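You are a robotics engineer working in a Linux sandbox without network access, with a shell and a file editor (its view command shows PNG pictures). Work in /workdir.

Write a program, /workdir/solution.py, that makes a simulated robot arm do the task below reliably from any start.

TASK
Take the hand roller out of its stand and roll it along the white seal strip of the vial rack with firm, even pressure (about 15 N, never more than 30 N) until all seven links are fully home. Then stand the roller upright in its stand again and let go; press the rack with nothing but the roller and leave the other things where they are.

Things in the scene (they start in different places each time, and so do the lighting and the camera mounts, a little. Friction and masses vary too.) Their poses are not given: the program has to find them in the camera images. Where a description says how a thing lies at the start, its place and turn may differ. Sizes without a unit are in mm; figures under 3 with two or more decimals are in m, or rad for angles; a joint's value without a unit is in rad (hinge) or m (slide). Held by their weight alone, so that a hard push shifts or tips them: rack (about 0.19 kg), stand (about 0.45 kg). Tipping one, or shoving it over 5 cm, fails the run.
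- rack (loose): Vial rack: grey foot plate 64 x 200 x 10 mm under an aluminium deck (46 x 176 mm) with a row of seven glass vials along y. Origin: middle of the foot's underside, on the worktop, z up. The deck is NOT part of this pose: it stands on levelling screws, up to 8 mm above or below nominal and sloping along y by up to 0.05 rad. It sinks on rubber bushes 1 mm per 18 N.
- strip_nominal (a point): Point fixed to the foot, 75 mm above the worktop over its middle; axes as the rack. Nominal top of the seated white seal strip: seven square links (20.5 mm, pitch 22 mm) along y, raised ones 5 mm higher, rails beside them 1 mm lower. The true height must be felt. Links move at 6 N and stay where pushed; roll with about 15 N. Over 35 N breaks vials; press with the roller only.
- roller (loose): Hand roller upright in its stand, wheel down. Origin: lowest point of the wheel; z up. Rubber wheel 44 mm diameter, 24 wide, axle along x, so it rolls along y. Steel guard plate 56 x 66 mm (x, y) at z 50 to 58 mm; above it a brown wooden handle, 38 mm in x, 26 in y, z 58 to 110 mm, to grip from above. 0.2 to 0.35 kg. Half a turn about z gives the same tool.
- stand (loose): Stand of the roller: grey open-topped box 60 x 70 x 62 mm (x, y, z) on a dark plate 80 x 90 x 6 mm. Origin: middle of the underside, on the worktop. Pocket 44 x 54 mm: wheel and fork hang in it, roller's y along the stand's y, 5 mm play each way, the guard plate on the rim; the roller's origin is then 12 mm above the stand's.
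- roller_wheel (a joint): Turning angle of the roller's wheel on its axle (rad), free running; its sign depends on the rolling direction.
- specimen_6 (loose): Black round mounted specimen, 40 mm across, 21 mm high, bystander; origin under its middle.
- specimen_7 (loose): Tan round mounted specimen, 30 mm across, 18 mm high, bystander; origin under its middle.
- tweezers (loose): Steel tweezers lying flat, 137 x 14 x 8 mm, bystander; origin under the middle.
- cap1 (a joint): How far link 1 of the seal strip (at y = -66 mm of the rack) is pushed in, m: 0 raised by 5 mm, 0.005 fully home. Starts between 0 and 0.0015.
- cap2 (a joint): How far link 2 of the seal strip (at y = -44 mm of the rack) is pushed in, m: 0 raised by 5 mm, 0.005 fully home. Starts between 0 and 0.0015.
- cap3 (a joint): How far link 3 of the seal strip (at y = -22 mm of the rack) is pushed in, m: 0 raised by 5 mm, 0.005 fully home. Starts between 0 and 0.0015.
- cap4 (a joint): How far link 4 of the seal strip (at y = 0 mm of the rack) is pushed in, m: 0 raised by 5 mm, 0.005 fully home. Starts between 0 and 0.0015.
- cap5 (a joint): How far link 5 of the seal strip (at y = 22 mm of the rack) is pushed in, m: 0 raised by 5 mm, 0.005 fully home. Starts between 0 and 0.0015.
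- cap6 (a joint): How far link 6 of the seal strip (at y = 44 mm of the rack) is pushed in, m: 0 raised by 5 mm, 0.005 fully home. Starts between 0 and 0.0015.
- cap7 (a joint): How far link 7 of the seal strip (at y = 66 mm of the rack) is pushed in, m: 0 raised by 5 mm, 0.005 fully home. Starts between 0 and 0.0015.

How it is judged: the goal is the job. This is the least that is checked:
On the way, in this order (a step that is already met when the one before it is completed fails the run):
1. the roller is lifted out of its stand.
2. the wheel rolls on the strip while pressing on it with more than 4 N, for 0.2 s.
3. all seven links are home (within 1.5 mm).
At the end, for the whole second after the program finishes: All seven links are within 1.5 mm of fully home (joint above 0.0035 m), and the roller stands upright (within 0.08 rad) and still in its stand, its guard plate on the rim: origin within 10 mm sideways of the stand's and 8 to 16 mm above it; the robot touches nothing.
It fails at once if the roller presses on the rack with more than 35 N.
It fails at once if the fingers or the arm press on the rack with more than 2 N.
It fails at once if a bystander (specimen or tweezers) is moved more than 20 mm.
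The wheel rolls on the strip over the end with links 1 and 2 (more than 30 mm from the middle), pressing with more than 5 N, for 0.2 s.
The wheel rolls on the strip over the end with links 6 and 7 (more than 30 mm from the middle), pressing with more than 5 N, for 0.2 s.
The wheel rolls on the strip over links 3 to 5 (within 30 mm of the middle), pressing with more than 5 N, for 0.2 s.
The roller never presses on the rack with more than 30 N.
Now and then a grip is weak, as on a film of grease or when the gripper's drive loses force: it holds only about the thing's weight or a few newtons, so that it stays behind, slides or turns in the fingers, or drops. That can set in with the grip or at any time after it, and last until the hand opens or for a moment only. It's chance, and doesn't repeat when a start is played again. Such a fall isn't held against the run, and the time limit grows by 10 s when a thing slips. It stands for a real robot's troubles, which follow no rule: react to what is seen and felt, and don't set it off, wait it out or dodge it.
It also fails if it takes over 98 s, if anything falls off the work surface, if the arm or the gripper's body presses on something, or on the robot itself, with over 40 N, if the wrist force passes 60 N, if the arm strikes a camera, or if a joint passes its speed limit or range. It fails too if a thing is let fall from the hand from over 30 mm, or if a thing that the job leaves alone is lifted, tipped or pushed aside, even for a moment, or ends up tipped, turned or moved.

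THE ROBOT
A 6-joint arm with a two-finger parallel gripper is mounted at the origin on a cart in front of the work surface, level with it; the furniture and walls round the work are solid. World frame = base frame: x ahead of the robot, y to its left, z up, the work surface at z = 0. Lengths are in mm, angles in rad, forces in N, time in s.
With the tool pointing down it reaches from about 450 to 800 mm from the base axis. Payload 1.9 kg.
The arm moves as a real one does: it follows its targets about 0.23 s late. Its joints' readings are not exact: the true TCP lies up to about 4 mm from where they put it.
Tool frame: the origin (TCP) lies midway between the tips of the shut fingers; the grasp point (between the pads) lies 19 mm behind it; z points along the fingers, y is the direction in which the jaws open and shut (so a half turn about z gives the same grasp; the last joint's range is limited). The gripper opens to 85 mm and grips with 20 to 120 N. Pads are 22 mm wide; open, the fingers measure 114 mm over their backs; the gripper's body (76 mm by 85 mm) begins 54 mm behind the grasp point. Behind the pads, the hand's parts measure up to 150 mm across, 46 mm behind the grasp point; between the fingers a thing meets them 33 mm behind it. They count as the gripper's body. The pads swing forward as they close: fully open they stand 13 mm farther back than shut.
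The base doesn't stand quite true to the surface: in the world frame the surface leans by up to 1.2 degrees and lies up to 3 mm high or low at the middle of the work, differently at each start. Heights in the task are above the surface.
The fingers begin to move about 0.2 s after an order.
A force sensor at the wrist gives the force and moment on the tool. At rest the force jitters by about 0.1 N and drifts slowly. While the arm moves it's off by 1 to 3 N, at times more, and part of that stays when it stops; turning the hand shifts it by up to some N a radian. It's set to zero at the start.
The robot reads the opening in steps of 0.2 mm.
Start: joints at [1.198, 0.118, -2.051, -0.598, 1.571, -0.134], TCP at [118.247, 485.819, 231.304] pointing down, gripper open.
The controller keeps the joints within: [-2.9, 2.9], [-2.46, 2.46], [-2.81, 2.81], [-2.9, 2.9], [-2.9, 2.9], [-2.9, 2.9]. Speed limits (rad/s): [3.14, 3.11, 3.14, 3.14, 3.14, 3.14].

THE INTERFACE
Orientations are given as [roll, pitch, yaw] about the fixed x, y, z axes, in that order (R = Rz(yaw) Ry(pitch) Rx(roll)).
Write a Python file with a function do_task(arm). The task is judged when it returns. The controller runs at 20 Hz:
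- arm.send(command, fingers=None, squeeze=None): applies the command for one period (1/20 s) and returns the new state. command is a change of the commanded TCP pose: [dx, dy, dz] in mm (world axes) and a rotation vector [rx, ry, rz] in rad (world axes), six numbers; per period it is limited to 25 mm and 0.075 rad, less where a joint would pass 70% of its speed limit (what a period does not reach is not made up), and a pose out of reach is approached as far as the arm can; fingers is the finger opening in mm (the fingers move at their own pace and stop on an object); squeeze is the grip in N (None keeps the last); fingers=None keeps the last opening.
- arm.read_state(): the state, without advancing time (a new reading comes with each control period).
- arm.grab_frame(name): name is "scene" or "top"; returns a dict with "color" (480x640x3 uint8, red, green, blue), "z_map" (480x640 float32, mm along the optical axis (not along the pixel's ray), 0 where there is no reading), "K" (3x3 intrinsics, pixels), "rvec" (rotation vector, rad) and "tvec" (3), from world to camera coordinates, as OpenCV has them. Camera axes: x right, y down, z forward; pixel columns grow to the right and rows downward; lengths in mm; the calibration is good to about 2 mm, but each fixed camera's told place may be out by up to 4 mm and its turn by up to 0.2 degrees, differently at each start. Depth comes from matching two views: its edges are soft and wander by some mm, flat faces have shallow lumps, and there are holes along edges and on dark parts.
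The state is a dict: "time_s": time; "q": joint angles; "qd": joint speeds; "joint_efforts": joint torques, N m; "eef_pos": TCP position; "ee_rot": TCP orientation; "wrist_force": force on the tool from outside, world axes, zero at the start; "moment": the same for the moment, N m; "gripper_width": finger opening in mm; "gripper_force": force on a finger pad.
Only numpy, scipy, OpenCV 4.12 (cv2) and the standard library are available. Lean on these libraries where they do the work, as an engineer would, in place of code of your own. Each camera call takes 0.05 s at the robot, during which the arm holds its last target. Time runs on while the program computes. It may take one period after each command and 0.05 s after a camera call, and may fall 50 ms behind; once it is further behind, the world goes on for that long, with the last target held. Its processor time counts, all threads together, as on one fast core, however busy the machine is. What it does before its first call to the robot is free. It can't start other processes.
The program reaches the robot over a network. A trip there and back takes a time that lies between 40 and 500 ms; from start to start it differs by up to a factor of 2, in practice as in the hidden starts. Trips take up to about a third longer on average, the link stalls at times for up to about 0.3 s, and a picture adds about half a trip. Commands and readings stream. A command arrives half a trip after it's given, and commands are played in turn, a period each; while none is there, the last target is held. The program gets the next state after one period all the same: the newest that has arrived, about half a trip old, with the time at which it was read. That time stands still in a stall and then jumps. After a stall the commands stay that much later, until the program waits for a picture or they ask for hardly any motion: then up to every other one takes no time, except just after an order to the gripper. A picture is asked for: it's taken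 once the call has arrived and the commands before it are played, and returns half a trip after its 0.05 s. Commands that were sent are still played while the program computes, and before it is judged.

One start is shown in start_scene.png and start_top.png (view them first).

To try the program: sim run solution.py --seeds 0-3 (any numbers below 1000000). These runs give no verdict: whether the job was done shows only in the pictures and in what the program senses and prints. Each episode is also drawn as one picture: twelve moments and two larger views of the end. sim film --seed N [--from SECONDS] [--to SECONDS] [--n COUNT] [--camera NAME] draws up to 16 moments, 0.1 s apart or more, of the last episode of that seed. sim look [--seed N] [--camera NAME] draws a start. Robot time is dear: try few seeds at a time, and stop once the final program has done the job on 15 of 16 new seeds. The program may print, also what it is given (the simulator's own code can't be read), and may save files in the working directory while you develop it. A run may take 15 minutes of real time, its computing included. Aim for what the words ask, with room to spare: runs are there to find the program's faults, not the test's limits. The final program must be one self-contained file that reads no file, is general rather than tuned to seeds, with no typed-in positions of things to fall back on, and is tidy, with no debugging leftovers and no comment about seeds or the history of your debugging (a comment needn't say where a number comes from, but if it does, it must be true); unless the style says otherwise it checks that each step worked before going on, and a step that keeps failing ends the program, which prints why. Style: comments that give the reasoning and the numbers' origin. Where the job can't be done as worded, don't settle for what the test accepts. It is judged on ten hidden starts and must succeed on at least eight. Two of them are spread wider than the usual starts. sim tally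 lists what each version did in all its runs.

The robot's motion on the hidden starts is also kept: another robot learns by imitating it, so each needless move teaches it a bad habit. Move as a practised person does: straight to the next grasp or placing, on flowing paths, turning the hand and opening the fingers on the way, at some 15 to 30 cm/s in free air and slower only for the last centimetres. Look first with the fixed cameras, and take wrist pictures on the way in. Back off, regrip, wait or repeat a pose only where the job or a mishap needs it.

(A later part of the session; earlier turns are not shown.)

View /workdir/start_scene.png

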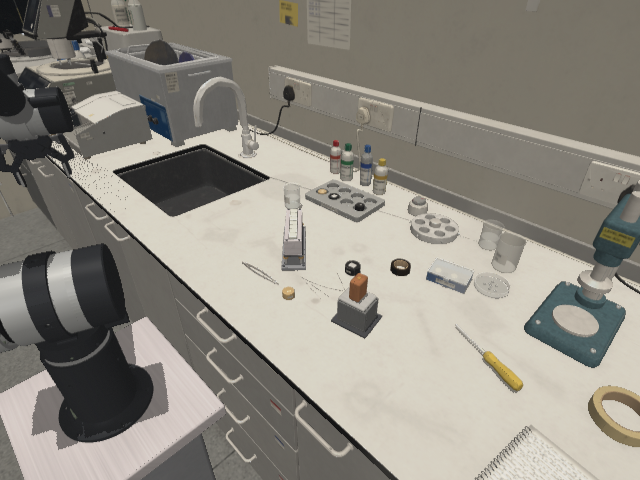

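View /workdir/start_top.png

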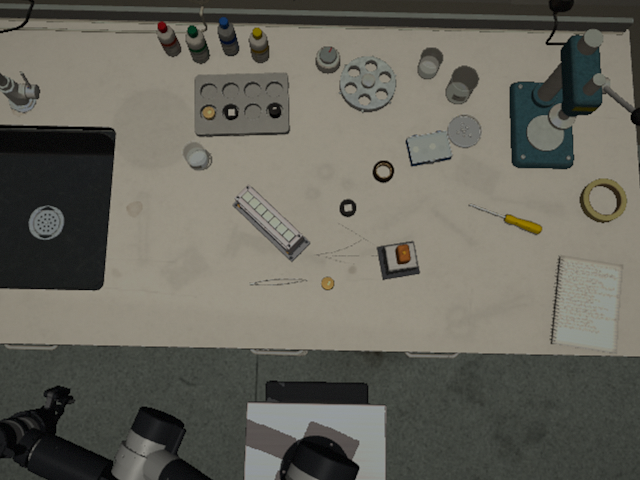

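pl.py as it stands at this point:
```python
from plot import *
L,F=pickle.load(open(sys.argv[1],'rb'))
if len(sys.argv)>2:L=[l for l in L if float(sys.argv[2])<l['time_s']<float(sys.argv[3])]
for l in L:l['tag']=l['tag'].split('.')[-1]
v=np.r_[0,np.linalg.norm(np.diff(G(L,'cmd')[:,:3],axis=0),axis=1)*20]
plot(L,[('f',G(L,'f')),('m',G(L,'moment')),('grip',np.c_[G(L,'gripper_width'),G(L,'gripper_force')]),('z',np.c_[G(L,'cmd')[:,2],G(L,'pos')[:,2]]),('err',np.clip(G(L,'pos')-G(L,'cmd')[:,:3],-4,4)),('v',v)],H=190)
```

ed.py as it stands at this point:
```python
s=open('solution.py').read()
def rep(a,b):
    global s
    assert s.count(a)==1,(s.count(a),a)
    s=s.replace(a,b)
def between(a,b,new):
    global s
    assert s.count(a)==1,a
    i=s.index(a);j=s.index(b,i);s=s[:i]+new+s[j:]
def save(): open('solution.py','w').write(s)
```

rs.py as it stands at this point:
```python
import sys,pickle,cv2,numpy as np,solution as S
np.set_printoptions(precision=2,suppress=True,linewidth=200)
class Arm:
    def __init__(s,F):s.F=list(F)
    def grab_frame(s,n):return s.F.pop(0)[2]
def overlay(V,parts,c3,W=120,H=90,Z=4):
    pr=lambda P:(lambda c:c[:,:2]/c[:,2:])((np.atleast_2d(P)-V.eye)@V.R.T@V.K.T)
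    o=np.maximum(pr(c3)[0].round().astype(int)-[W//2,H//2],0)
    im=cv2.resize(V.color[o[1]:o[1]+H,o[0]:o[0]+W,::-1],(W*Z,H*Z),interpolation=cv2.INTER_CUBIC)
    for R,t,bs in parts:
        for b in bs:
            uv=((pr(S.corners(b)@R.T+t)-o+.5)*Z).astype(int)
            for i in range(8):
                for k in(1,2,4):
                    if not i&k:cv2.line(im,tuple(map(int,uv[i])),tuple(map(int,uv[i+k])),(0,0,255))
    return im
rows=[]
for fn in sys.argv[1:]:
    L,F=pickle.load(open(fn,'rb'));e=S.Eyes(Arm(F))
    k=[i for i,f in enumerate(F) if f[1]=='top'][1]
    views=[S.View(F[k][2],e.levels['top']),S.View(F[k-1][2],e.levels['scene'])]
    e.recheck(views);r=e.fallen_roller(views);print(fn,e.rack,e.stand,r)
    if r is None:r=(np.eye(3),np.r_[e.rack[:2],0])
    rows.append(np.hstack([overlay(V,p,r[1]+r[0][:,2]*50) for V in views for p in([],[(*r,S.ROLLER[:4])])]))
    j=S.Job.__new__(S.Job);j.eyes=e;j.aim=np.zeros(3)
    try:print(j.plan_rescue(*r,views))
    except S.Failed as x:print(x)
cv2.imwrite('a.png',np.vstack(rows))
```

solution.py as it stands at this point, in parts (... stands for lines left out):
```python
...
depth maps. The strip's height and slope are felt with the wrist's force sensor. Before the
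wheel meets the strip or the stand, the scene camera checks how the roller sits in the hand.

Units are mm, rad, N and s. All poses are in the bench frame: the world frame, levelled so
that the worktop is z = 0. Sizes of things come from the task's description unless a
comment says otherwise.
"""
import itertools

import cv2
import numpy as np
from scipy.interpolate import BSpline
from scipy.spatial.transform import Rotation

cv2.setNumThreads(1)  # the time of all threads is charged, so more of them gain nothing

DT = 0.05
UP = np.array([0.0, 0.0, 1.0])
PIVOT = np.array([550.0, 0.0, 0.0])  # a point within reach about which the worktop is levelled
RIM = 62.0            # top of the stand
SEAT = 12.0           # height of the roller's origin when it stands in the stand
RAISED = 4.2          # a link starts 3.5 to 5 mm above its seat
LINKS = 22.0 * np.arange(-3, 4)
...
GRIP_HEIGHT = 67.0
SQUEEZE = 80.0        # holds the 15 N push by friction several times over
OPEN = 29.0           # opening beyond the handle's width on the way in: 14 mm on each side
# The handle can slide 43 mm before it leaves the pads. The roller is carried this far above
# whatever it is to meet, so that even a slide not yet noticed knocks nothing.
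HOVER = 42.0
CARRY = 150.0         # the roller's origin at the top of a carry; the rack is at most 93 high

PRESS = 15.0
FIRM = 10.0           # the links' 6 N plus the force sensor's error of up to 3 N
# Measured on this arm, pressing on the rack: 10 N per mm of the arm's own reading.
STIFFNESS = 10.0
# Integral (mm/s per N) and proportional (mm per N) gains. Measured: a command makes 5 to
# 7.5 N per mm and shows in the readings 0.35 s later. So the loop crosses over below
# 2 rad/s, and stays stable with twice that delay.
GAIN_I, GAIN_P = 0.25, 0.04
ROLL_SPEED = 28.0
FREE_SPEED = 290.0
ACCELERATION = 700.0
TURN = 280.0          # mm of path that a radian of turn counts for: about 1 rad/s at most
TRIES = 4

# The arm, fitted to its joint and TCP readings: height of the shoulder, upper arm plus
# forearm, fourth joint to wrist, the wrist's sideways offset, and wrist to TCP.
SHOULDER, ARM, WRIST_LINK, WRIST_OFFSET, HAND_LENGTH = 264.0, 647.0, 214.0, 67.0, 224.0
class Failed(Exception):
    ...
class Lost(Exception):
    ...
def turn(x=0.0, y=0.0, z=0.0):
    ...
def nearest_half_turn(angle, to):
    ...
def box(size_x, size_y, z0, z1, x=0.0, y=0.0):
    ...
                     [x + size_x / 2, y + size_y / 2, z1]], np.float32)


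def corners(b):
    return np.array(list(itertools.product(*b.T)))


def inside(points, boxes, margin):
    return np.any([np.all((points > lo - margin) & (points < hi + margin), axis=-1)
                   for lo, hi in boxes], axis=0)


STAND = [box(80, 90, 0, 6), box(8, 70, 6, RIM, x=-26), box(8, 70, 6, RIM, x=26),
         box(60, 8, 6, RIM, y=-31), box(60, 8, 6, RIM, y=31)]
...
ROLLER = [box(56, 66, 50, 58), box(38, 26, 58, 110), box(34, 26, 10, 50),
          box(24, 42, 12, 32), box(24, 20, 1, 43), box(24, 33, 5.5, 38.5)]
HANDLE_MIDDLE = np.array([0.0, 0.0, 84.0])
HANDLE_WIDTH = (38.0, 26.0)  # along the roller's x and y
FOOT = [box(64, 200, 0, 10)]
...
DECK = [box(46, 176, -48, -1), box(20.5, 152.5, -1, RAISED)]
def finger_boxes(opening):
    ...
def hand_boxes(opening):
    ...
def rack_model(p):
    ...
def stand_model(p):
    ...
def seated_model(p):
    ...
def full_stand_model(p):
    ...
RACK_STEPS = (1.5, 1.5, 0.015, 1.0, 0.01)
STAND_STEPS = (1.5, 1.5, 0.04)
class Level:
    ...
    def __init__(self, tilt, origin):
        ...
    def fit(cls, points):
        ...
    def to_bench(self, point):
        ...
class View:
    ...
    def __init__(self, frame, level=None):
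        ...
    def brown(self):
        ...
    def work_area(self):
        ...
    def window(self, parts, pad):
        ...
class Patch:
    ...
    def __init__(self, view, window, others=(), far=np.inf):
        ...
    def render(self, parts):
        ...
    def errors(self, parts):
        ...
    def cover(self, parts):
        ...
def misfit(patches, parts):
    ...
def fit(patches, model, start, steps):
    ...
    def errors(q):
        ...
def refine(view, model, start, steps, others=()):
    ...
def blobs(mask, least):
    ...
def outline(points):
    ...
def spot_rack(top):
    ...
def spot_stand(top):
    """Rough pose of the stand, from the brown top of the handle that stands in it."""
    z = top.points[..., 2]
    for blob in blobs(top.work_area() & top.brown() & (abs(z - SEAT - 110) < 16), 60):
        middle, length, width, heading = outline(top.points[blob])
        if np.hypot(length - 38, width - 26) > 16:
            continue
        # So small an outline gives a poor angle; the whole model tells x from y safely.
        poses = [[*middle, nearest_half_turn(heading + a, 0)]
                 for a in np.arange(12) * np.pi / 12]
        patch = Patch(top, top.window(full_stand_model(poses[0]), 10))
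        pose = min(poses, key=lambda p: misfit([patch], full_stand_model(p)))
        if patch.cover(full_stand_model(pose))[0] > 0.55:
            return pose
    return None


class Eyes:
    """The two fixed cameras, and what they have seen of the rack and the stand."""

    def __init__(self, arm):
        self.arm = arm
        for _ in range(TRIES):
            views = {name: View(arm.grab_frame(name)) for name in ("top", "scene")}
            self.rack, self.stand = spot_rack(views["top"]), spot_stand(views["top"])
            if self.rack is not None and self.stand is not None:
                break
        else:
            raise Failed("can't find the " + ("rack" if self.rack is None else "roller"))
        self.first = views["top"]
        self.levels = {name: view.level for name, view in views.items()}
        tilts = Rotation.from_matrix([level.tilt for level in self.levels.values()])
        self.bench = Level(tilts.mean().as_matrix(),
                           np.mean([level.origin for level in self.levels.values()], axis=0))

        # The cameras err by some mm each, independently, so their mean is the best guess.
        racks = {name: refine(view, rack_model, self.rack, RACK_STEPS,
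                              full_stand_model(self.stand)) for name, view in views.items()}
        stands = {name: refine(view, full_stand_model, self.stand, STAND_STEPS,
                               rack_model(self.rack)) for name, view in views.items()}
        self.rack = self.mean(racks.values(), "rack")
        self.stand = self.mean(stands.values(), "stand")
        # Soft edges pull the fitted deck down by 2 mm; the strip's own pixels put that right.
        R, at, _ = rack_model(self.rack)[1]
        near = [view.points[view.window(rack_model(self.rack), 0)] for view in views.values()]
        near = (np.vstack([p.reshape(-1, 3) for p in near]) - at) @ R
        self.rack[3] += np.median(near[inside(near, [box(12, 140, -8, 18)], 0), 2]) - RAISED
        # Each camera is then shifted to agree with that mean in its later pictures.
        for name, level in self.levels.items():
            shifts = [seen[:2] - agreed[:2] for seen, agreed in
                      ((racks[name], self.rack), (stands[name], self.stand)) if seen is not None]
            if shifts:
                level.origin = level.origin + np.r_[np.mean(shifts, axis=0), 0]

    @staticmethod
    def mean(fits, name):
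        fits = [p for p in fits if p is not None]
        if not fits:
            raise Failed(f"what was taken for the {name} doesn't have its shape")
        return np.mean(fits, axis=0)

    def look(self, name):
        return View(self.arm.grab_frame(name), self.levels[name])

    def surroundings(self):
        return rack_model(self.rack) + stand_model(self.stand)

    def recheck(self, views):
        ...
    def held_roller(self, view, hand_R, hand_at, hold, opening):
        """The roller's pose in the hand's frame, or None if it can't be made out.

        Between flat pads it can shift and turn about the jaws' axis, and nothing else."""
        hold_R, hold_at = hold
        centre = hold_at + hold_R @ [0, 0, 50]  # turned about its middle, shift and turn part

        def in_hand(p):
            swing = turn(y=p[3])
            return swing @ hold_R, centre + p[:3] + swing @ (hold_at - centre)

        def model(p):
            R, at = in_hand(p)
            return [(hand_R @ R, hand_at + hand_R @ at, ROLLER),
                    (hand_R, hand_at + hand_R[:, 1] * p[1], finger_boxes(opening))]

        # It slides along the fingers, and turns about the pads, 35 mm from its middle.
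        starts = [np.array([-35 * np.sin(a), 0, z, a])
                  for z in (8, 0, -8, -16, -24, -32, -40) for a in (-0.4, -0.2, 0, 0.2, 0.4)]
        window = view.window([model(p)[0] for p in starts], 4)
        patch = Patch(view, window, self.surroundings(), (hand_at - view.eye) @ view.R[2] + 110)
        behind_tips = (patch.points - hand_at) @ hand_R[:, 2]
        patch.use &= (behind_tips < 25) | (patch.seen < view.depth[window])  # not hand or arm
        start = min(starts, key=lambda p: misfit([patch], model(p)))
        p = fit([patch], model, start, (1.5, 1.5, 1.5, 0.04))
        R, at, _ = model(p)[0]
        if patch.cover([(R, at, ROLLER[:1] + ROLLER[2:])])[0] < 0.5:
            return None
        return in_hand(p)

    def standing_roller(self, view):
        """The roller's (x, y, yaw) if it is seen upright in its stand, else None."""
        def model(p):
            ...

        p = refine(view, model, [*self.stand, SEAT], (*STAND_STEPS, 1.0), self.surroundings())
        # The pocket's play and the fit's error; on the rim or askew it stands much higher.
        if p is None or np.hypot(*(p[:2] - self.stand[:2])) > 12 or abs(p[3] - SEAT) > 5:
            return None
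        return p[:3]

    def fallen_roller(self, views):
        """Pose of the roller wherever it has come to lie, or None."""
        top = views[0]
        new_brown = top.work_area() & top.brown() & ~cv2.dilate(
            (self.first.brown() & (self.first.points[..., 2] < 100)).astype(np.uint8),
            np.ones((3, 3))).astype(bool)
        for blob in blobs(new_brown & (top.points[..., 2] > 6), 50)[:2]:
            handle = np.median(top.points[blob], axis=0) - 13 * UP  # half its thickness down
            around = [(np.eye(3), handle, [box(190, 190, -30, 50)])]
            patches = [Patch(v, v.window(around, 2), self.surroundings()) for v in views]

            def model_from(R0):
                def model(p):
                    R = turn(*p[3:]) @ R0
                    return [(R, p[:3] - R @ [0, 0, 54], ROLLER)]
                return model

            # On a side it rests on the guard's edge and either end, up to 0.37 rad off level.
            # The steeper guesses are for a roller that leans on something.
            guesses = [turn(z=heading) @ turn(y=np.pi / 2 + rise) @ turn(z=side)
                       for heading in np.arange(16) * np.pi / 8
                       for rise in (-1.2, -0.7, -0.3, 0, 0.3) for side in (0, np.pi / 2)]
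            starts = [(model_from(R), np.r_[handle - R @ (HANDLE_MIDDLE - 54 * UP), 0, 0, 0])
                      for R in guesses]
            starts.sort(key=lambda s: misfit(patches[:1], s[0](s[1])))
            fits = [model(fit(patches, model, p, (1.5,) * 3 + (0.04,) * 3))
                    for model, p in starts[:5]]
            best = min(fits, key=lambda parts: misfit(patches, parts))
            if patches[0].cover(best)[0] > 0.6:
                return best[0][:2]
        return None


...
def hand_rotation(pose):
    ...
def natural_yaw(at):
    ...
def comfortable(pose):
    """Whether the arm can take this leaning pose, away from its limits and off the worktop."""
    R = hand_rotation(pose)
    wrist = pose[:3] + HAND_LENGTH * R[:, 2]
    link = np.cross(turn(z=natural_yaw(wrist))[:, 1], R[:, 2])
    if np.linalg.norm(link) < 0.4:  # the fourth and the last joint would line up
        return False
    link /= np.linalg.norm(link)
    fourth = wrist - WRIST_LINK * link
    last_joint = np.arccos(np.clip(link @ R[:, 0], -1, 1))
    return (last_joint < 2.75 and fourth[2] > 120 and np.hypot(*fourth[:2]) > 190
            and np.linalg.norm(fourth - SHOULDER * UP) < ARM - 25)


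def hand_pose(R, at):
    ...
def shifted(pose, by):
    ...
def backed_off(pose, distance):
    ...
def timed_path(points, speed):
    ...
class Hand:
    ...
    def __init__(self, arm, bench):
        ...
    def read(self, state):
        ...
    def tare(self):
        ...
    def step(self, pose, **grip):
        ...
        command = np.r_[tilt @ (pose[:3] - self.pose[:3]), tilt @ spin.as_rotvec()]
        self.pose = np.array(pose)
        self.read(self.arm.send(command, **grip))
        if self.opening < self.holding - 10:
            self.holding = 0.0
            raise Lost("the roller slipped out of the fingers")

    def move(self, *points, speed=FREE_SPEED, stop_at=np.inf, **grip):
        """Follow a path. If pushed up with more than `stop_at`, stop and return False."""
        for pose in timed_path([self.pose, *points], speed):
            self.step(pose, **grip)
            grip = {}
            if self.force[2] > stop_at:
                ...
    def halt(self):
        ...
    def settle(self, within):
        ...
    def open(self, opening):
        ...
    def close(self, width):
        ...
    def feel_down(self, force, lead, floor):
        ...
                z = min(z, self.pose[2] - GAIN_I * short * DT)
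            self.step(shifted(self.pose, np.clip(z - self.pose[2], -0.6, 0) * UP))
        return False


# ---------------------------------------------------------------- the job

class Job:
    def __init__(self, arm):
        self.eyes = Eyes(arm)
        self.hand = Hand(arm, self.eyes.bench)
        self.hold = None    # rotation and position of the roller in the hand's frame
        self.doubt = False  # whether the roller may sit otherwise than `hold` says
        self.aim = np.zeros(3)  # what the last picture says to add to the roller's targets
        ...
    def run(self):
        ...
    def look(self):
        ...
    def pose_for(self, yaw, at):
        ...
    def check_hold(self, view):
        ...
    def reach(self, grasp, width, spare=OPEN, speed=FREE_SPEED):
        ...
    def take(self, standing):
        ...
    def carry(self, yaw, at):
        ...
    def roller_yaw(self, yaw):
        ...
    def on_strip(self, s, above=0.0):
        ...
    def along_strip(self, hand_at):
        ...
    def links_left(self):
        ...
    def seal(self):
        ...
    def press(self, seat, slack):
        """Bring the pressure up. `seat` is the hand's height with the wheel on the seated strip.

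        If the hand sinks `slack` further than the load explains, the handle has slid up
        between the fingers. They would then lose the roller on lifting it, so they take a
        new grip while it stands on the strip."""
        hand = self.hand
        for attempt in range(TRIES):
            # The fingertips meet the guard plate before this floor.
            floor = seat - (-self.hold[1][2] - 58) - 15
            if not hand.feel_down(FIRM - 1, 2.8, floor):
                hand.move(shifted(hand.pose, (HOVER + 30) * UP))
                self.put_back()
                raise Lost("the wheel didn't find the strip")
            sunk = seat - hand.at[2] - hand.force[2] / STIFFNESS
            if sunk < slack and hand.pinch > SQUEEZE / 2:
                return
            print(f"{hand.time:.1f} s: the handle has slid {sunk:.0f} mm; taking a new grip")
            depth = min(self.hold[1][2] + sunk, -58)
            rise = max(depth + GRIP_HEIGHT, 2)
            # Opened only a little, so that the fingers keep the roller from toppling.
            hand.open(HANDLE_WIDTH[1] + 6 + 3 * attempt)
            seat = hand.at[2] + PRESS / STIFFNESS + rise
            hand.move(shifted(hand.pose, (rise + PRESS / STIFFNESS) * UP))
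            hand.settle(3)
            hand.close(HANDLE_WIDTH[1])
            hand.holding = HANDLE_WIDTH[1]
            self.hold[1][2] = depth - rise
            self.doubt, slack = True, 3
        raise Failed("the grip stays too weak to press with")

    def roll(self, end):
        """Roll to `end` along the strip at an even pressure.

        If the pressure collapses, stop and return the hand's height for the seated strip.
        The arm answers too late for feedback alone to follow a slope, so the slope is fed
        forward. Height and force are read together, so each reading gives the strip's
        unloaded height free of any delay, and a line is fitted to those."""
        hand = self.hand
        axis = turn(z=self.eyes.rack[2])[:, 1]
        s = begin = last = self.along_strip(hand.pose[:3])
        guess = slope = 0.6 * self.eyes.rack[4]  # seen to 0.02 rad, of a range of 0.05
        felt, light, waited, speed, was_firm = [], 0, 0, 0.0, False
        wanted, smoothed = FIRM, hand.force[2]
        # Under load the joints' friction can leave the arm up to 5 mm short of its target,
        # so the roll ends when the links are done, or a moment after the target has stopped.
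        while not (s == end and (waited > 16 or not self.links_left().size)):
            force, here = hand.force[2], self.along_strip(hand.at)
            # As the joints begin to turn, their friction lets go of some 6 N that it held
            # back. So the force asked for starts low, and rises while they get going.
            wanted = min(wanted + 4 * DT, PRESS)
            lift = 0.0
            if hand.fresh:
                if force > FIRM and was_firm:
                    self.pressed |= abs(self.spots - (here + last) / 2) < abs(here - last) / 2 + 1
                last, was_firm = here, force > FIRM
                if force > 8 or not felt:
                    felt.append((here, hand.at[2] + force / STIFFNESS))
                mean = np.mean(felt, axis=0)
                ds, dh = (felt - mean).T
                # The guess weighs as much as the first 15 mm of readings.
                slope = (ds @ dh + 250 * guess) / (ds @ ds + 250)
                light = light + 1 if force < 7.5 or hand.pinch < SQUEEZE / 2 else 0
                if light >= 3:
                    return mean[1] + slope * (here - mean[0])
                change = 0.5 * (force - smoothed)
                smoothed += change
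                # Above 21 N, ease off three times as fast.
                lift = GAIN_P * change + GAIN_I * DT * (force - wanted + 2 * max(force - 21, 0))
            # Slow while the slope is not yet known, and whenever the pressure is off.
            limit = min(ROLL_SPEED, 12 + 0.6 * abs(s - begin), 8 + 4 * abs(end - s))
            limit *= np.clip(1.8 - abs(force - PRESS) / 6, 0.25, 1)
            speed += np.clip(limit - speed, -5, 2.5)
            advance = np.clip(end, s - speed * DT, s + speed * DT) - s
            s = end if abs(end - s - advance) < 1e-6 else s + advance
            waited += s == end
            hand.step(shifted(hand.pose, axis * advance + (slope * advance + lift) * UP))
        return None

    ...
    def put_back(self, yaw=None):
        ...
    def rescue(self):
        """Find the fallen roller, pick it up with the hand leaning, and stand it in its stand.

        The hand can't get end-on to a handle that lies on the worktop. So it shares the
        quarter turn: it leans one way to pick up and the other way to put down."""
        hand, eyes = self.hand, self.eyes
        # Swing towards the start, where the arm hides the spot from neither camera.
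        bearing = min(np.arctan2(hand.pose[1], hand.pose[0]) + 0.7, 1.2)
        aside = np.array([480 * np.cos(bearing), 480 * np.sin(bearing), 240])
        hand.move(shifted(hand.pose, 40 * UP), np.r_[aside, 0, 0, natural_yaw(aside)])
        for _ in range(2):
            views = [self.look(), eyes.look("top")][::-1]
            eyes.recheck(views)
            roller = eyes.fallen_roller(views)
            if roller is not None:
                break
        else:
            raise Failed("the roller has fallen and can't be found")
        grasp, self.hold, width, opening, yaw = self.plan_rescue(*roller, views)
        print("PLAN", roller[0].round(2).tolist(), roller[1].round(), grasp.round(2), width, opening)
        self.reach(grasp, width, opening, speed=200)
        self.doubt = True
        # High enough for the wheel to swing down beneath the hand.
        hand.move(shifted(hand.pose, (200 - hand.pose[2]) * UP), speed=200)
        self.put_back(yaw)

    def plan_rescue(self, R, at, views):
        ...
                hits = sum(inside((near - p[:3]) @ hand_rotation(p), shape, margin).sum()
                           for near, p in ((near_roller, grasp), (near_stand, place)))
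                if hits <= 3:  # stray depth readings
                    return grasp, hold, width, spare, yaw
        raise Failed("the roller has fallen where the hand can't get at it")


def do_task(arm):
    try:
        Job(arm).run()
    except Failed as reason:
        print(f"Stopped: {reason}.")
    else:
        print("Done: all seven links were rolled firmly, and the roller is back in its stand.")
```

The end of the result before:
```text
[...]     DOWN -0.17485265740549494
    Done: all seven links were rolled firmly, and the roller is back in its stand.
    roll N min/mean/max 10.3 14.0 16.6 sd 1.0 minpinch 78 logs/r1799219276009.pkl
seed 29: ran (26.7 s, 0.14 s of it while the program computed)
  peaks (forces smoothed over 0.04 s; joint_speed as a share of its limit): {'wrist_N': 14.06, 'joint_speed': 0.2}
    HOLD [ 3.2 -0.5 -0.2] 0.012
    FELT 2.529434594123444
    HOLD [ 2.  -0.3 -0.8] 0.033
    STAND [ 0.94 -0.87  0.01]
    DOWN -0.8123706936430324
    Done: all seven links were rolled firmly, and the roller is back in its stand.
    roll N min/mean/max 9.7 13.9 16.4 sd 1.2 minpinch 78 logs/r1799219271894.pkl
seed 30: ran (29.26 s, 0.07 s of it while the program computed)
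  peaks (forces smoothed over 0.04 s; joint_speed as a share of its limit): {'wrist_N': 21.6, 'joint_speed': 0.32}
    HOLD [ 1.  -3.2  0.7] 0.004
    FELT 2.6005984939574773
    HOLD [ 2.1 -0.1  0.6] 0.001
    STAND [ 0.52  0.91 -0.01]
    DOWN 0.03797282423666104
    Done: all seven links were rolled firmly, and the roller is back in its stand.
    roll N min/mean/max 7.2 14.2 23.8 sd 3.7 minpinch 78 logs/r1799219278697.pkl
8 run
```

```bash
cd /workdir; python3 pl.py logs/r1799219287237.pkl 3 12; cp a.png b.png; python3 pl.py logs/r1799219278697.pkl 11 24; cp a.png c.png; python3 rs.py logs/r1799219137999.pkl logs/r1799219137973.pkl
```

View /workdir/b.png

View /workdir/c.png

View /workdir/a.png

```text
logs/r1799219137999.pkl [ 434.75 -171.03   -0.22   76.18    0.01] [547.04  77.96   0.27] (array([[-0.03,  0.87,  0.49],
       [ 0.11,  0.49, -0.87],
       [-0.99,  0.03, -0.11]]), array([ 527.94, -120.53,   32.19]))
the roller has fallen where the hand can't get at it
logs/r1799219137973.pkl [ 604.66 -139.2     0.09   72.1    -0.03] [545.36 153.99   0.15] (array([[ 0.95, -0.08, -0.28],
       [-0.3 , -0.34, -0.89],
       [-0.02,  0.94, -0.35]]), array([594.22,  66.43,  49.  ]))
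the roller has fallen where the hand can't get at it
```

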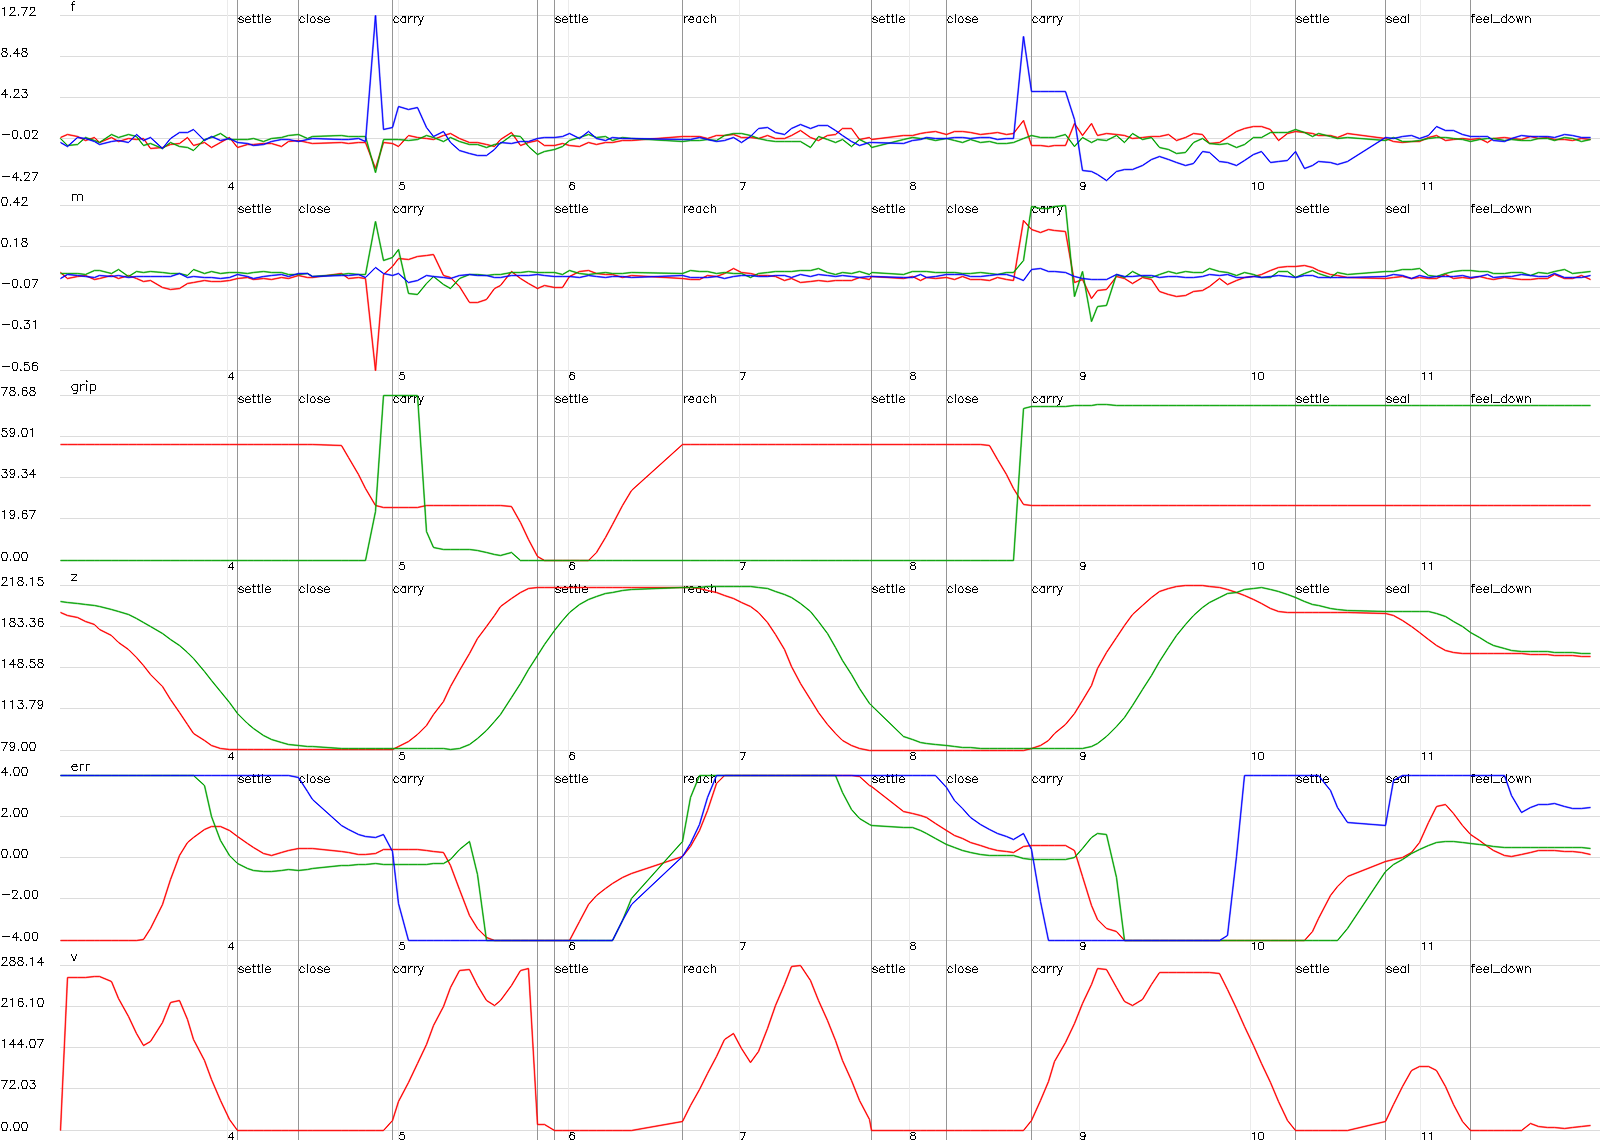

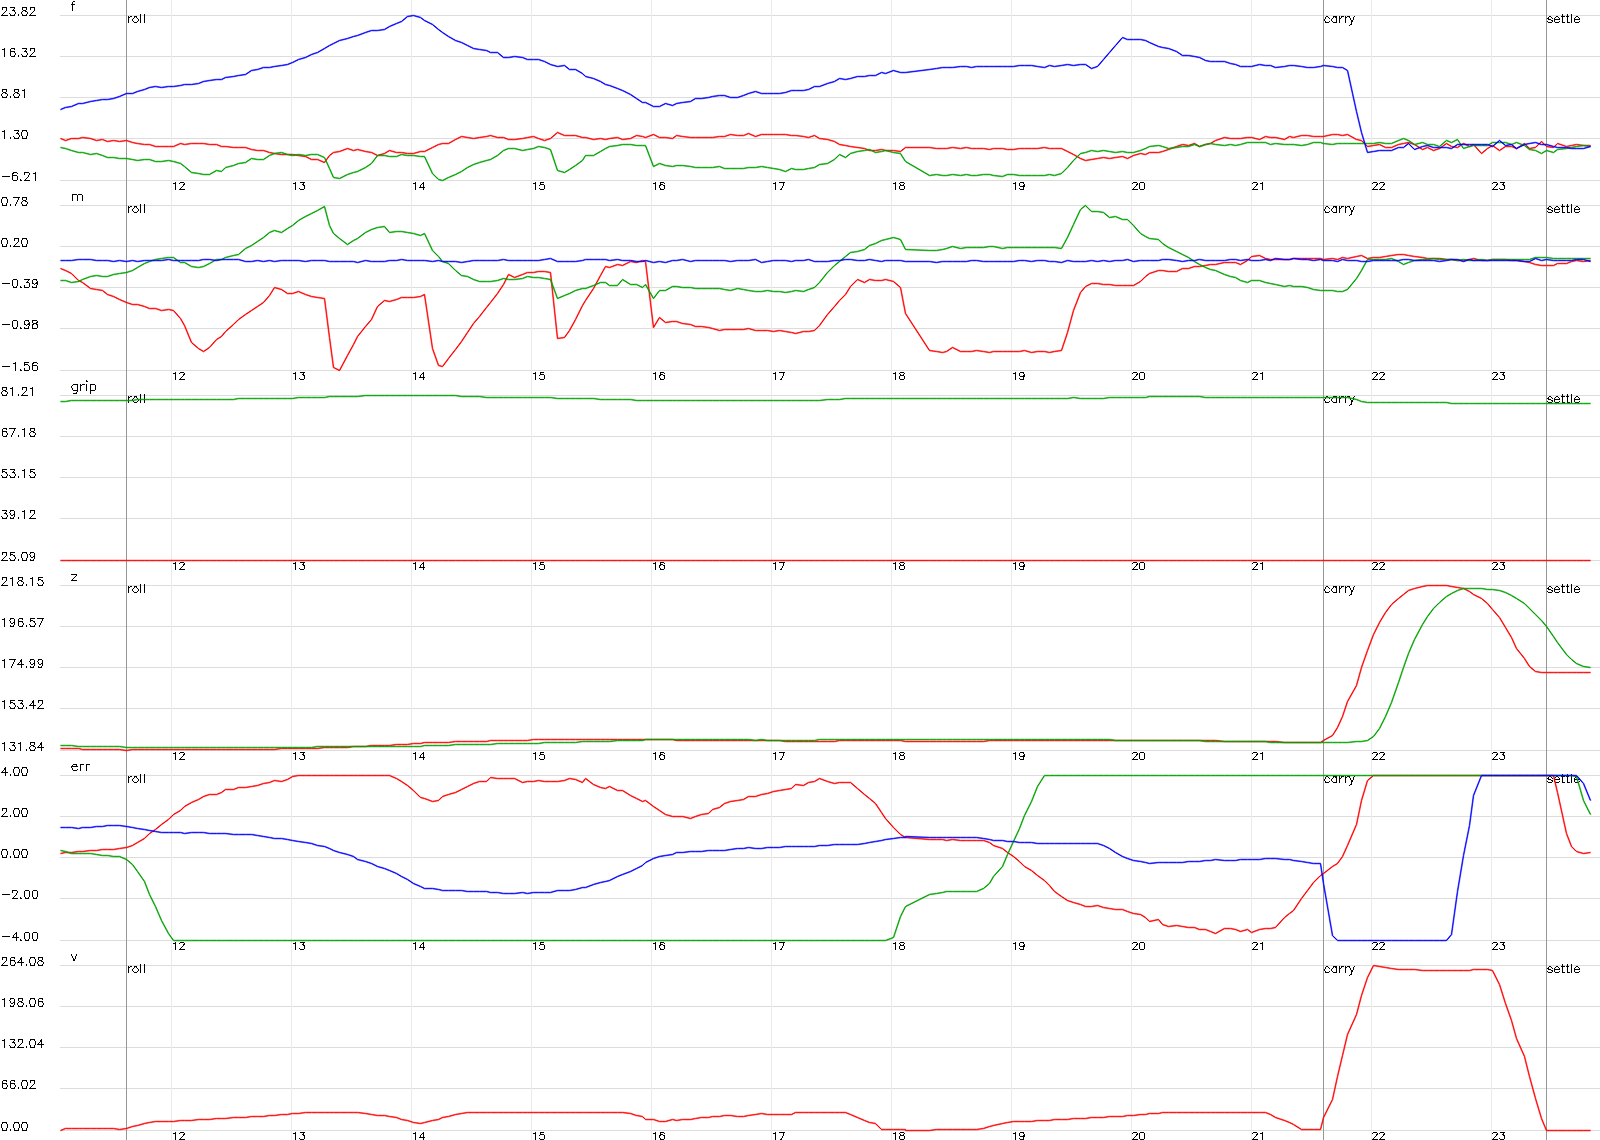

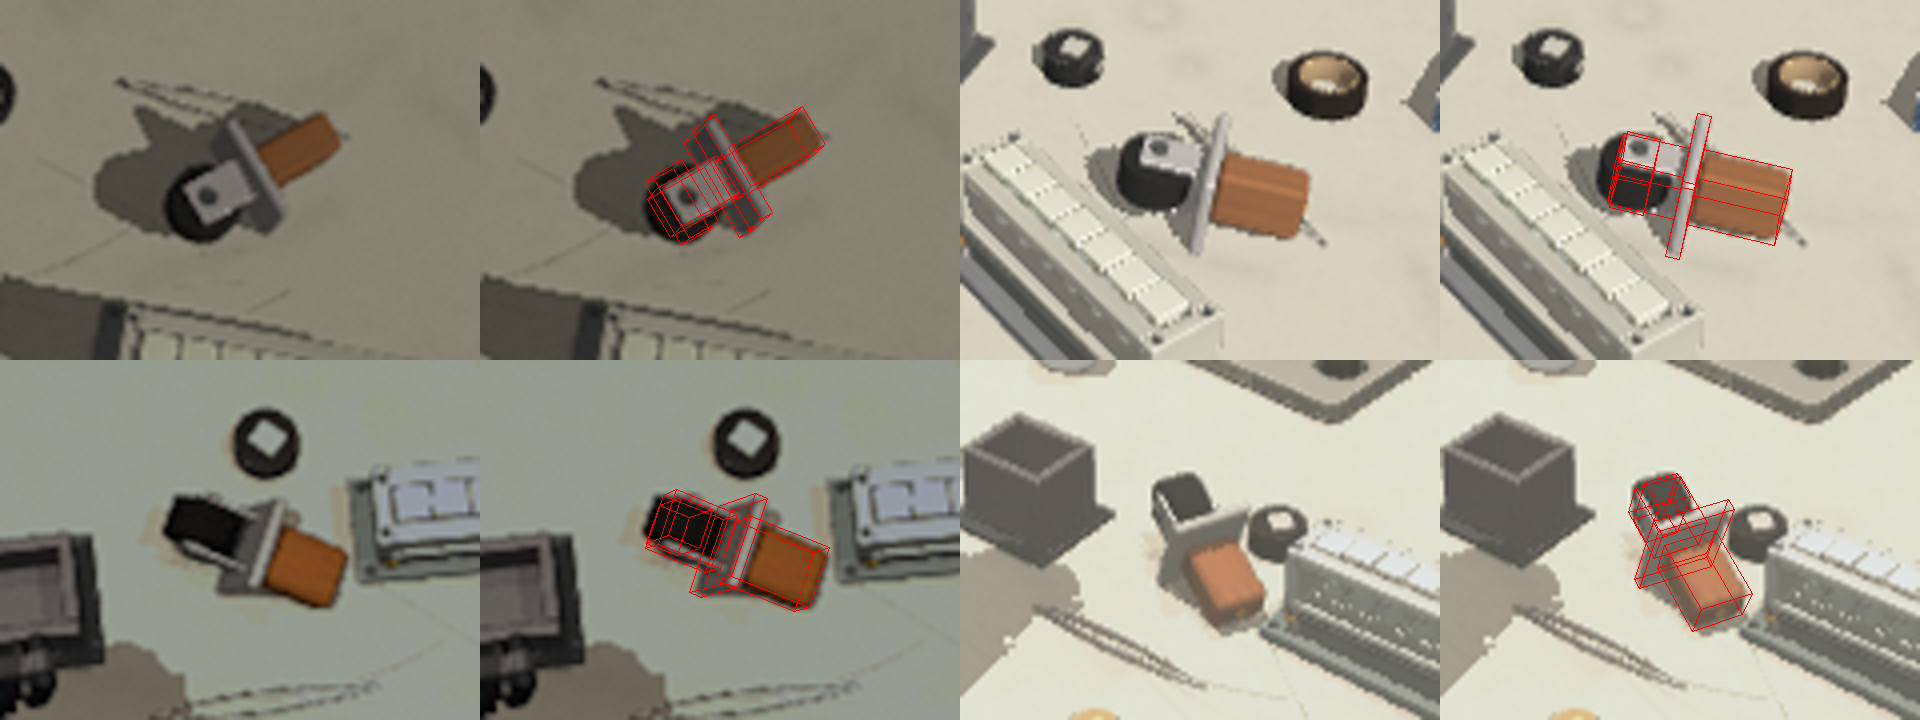

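```bash
cd /workdir; cat > e4.py <<'E'
from ed import *
rep("FIRM = 10.0 ","FIRM = 9.0  ")
rep("hand.feel_down(FIRM - 1, 2.8, floor)","hand.feel_down(FIRM, 2.8, floor)")
rep("wanted, smoothed = FIRM,","wanted, smoothed = FIRM + 1.5,")
between("# Integral (mm/s","FREE_SPEED",'''# Integral (mm/s per N) and proportional (mm per N) gains. Measured: a command makes 5 to
# 7.5 N per mm and shows in the readings 0.35 s later. So the loop crosses over at about
# 2 rad/s, and the proportional gain stays well below one.
GAIN_I, GAIN_P = 0.28, 0.07
ROLL_SPEED = 24.0
''')
rep("np.clip(1.8 - abs(force - PRESS) / 6, 0.25, 1)","np.clip(1.5 - abs(force - wanted) / 5, 0.25, 1)")
rep("force < 7.5 or hand.pinch","force < 7 or hand.pinch")
rep('''            return None
        return in_hand(p)
''','''            return None
        # Soft edges shave its corners: on average it was seen 2.5 mm too far from the camera.
        towards = (view.eye - at) * [1, 1, 0]
        p[:3] += 2.5 * (towards / np.linalg.norm(towards)) @ hand_R
        return in_hand(p)
''')
rep("< ARM - 25)","< ARM - 15)")
between("        grasp, self.hold, width, opening, yaw = self.plan","def do_task",'''        obstacles = eyes.obstacles(views[0], *roller)
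        grasps = list(self.grasps_on_fallen(*roller))
        in_stand = [(turn(z=eyes.stand[2] + half), np.r_[eyes.stand[:2], SEAT])
                    for half in (0, np.pi)]
        plan = self.choose(grasps, in_stand, obstacles, stand_at=in_stand[0][1])
        direct = plan is not None
        if not direct:  # hemmed in: first lay it where the hand has room to lean
            plan = self.choose(grasps, self.clear_places(roller[0], obstacles), obstacles)
        if plan is None:
            raise Failed("the roller has fallen where the hand can't get at it")
        grasp, place, yaw = plan
        print("PLAN", direct, roller[0][2].round(2), roller[1].round(), grasp.pose.round(2).tolist(), place.round(2).tolist(), grasp.spare)
        self.hold, self.doubt = grasp.hold, True
        self.reach(grasp.pose, grasp.width, grasp.spare, speed=200)
        # High enough for the wheel to swing down beneath the hand, over rack and stand.
        hand.move(shifted(hand.pose, (200 - hand.pose[2]) * UP))
        if direct:
            self.put_back(yaw)
        else:
            hand.move(shifted(place, (200 - place[2]) * UP), shifted(place, 30 * UP))
            hand.settle(3)
            hand.tare()
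            hand.move(shifted(place, 9 * UP), speed=80, stop_at=5)
            hand.feel_down(3.5, 2.5, place[2] - 12)
            hand.open(grasp.width + grasp.spare)
            hand.move(backed_off(hand.pose, 60), shifted(place, (170 - place[2]) * UP))

    @staticmethod
    def grasps_on_fallen(R, at):
        """The grasps across the handle that the arm can take without touching the worktop."""
        # Beyond 1.62 rad from end-on, the fingers' linkage would meet the guard plate.
        for jaws, angle, flip, higher, spare in itertools.product(
                (0, 1), np.arange(-9, 10) * 0.18, (0, np.pi), (0, 4, 8, 12), (OPEN, 16)):
            grip = turn(*np.eye(3)[jaws] * angle) @ turn(z=flip + (1 - jaws) * np.pi / 2)
            # The pads close on the handle's outer half, clear of the guard plate, and
            # higher up on it where the fingertips would otherwise touch the worktop.
            tips = 88 * UP + higher * R[2] - 19 * grip[:, 2]
            hand_R, hand_at = R @ grip, at + R @ tips
            lean = np.arccos(np.clip(hand_R[2, 2], -1, 1))
            if lean > 1.1 or lowest(hand_R, hand_at, hand_boxes(HANDLE_WIDTH[jaws] + spare)) < 4:
                continue
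            pose = hand_pose(hand_R, hand_at)
            if comfortable(pose) and comfortable(backed_off(pose, 115)):
                cost = lean ** 2 + 0.03 * higher + 0.3 * (spare < OPEN)
                yield Grasp(pose, (grip.T, -grip.T @ tips), HANDLE_WIDTH[jaws], spare, cost)

    @staticmethod
    def clear_places(R, obstacles):
        """Ways to lay the roller on its present side, wheel down and so handle up, at the
        emptiest spot well within reach."""
        spots = np.array([[r * np.cos(a), r * np.sin(a)] for r in np.arange(440, 581, 20)
                          for a in np.arange(-0.5, 0.51, 0.05)])
        room = np.minimum(*(cKDTree(p[:, :2]).query(spots)[0] * weight for p, weight in
                            ((obstacles, 1.6), (obstacles[obstacles[:, 2] > 40], 1))))
        spot = spots[np.argmax(room)]
        side = np.round(np.arctan2(R[2, 1], -R[2, 0]) / (np.pi / 2)) * np.pi / 2
        places = []
        for heading in np.arange(8) * np.pi / 4:
            lying = turn(z=heading) @ turn(y=np.pi / 2 - 0.3) @ turn(z=side)
            at = np.r_[spot, 0] - lying @ (60 * UP)
            places.append((lying, at - lowest(lying, at, ROLLER) * UP))
        return places

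    @staticmethod
    def choose(grasps, places, obstacles, stand_at=None):
        """The grasp and placing with the least lean that are clear of everything else."""
        others = obstacles
        if stand_at is not None:  # the guard plate keeps the fingers off the stand itself
            others = obstacles[np.linalg.norm((obstacles - stand_at)[:, :2], axis=1) > 55]

        def is_clear(pose, grasp, points, margin):
            local = (points - pose[:3]) @ hand_rotation(pose)
            local = local[np.hypot(local[:, 0], local[:, 1]) < 100]
            hits = inside(local, hand_boxes(grasp.width + grasp.spare), margin)
            return hits.sum() <= 2  # stray depth readings

        for margin in (7, 3):  # for the cameras' errors; less if there is no other way
            options = []
            for grasp in grasps:
                if not is_clear(grasp.pose, grasp, obstacles, margin):
                    continue
                for R, at in places:
                    hand_R = R @ grasp.hold[0].T
                    place = hand_pose(hand_R, at - hand_R @ grasp.hold[1])
                    if comfortable(place) and comfortable(shifted(place, 130 * UP)):
                        cost = (grasp.cost + place[3:5] @ place[3:5]
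                                + 0.05 * abs(place[5] - grasp.pose[5]))
                        options.append((cost, grasp, place, np.arctan2(R[1, 0], R[0, 0])))
            for _, grasp, place, yaw in sorted(options, key=lambda option: option[0]):
                if is_clear(place, grasp, others, margin):
                    return grasp, place, yaw
        return None


''')
rep('''def inside(points''','''def lowest(R, at, boxes):
    return at[2] + min(np.minimum(lo * R[2], hi * R[2]).sum() for lo, hi in boxes)


def inside(points''')
rep('''    def fallen_roller(self''','''    @staticmethod
    def obstacles(top, roller_R, roller_at):
        """Points on all that stands on the worktop, other than the roller."""
        depth = cv2.medianBlur(top.depth, 3)
        points = (top.rays * depth[..., None] + top.eye)[top.work_area() & (depth > 0)]
        points = points[(points[:, 2] > 11) & (points[:, 2] < 190)]  # over noise, under the arm
        return points[~inside((points - roller_at) @ roller_R, ROLLER, 11)]

    def fallen_roller(self''')
rep("import itertools\n","import itertools\nfrom collections import namedtuple\n")
rep("from scipy.spatial.transform","from scipy.spatial import cKDTree\nfrom scipy.spatial.transform")
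rep('''class Job:''','''# The hand's pose, the roller's pose in the hand, the handle's width between the pads, how
# much wider the fingers open, and how awkward the grasp is.
Grasp = namedtuple("Grasp", "pose hold width spare cost")


class Job:''')
save()
E
python3 e4.py; python3 - <<'E'
s=open('/workdir/rs.py').read()
i=s.index("    j=S.Job");j=s.index("cv2.imwrite")
s=s[:i]+'''    import time;t=time.process_time();J=S.Job;ob=e.obstacles(views[0],*r);gs=list(J.grasps_on_fallen(*r))
    pl=[(S.turn(z=e.stand[2]+h),np.r_[e.stand[:2],12]) for h in(0,np.pi)];p=J.choose(gs,pl,ob,pl[0][1]);d=p is not None
    if not d:p=J.choose(gs,J.clear_places(r[0],ob),ob)
    print('  ==>',len(gs),d,p and (p[0].pose,p[0].spare,p[1]),round(time.process_time()-t,2))
'''+s[j:]
open('/workdir/rs.py','w').write(s)
E
OPENBLAS_NUM_THREADS=1 python3 rs.py logs/r1799218688525.pkl logs/r1799218629804.pkl logs/r1799218629793.pkl logs/r1799219062360.pkl logs/r1799219137999.pkl logs/r1799219137973.pkl logs/r1799219188411.pkl | grep ==
```

```text
  ==> 136 True (array([ 523.75, -134.56,   22.5 ,   -0.41,    0.37,   -2.38]), 29.0, array([ 513.62, -269.59,   85.72,    0.71,   -0.13,   -1.76])) 0.11
  ==> 20 True (array([ 473.99, -126.62,   13.52,    0.65,   -0.22,    1.3 ]), 29.0, array([455.49, 212.92,  89.75,  -1.22,   0.31,   1.32])) 0.03
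  ==> 24 False None 0.06
  ==> 14 False (array([ 489.96, -137.7 ,   10.51,    0.34,    0.05,    1.9 ]), 29.0, array([ 386.8 , -236.62,   34.18,   -0.35,    0.  ,    1.57])) 0.06
  ==> 38 False (array([ 568.98, -192.72,    8.38,    0.22,    0.09,    2.08]), 29.0, array([529.13, 258.08,  24.24,  -0.12,  -0.12,   2.36])) 0.12
  ==> 32 False None 0.07
  ==> 14 True (array([415.01,  49.37,  15.86,  -0.26,   1.03,   0.26]), 29.0, array([ 561.36, -204.88,   85.17,    0.88,   -0.19,    1.35])) 0.03
```

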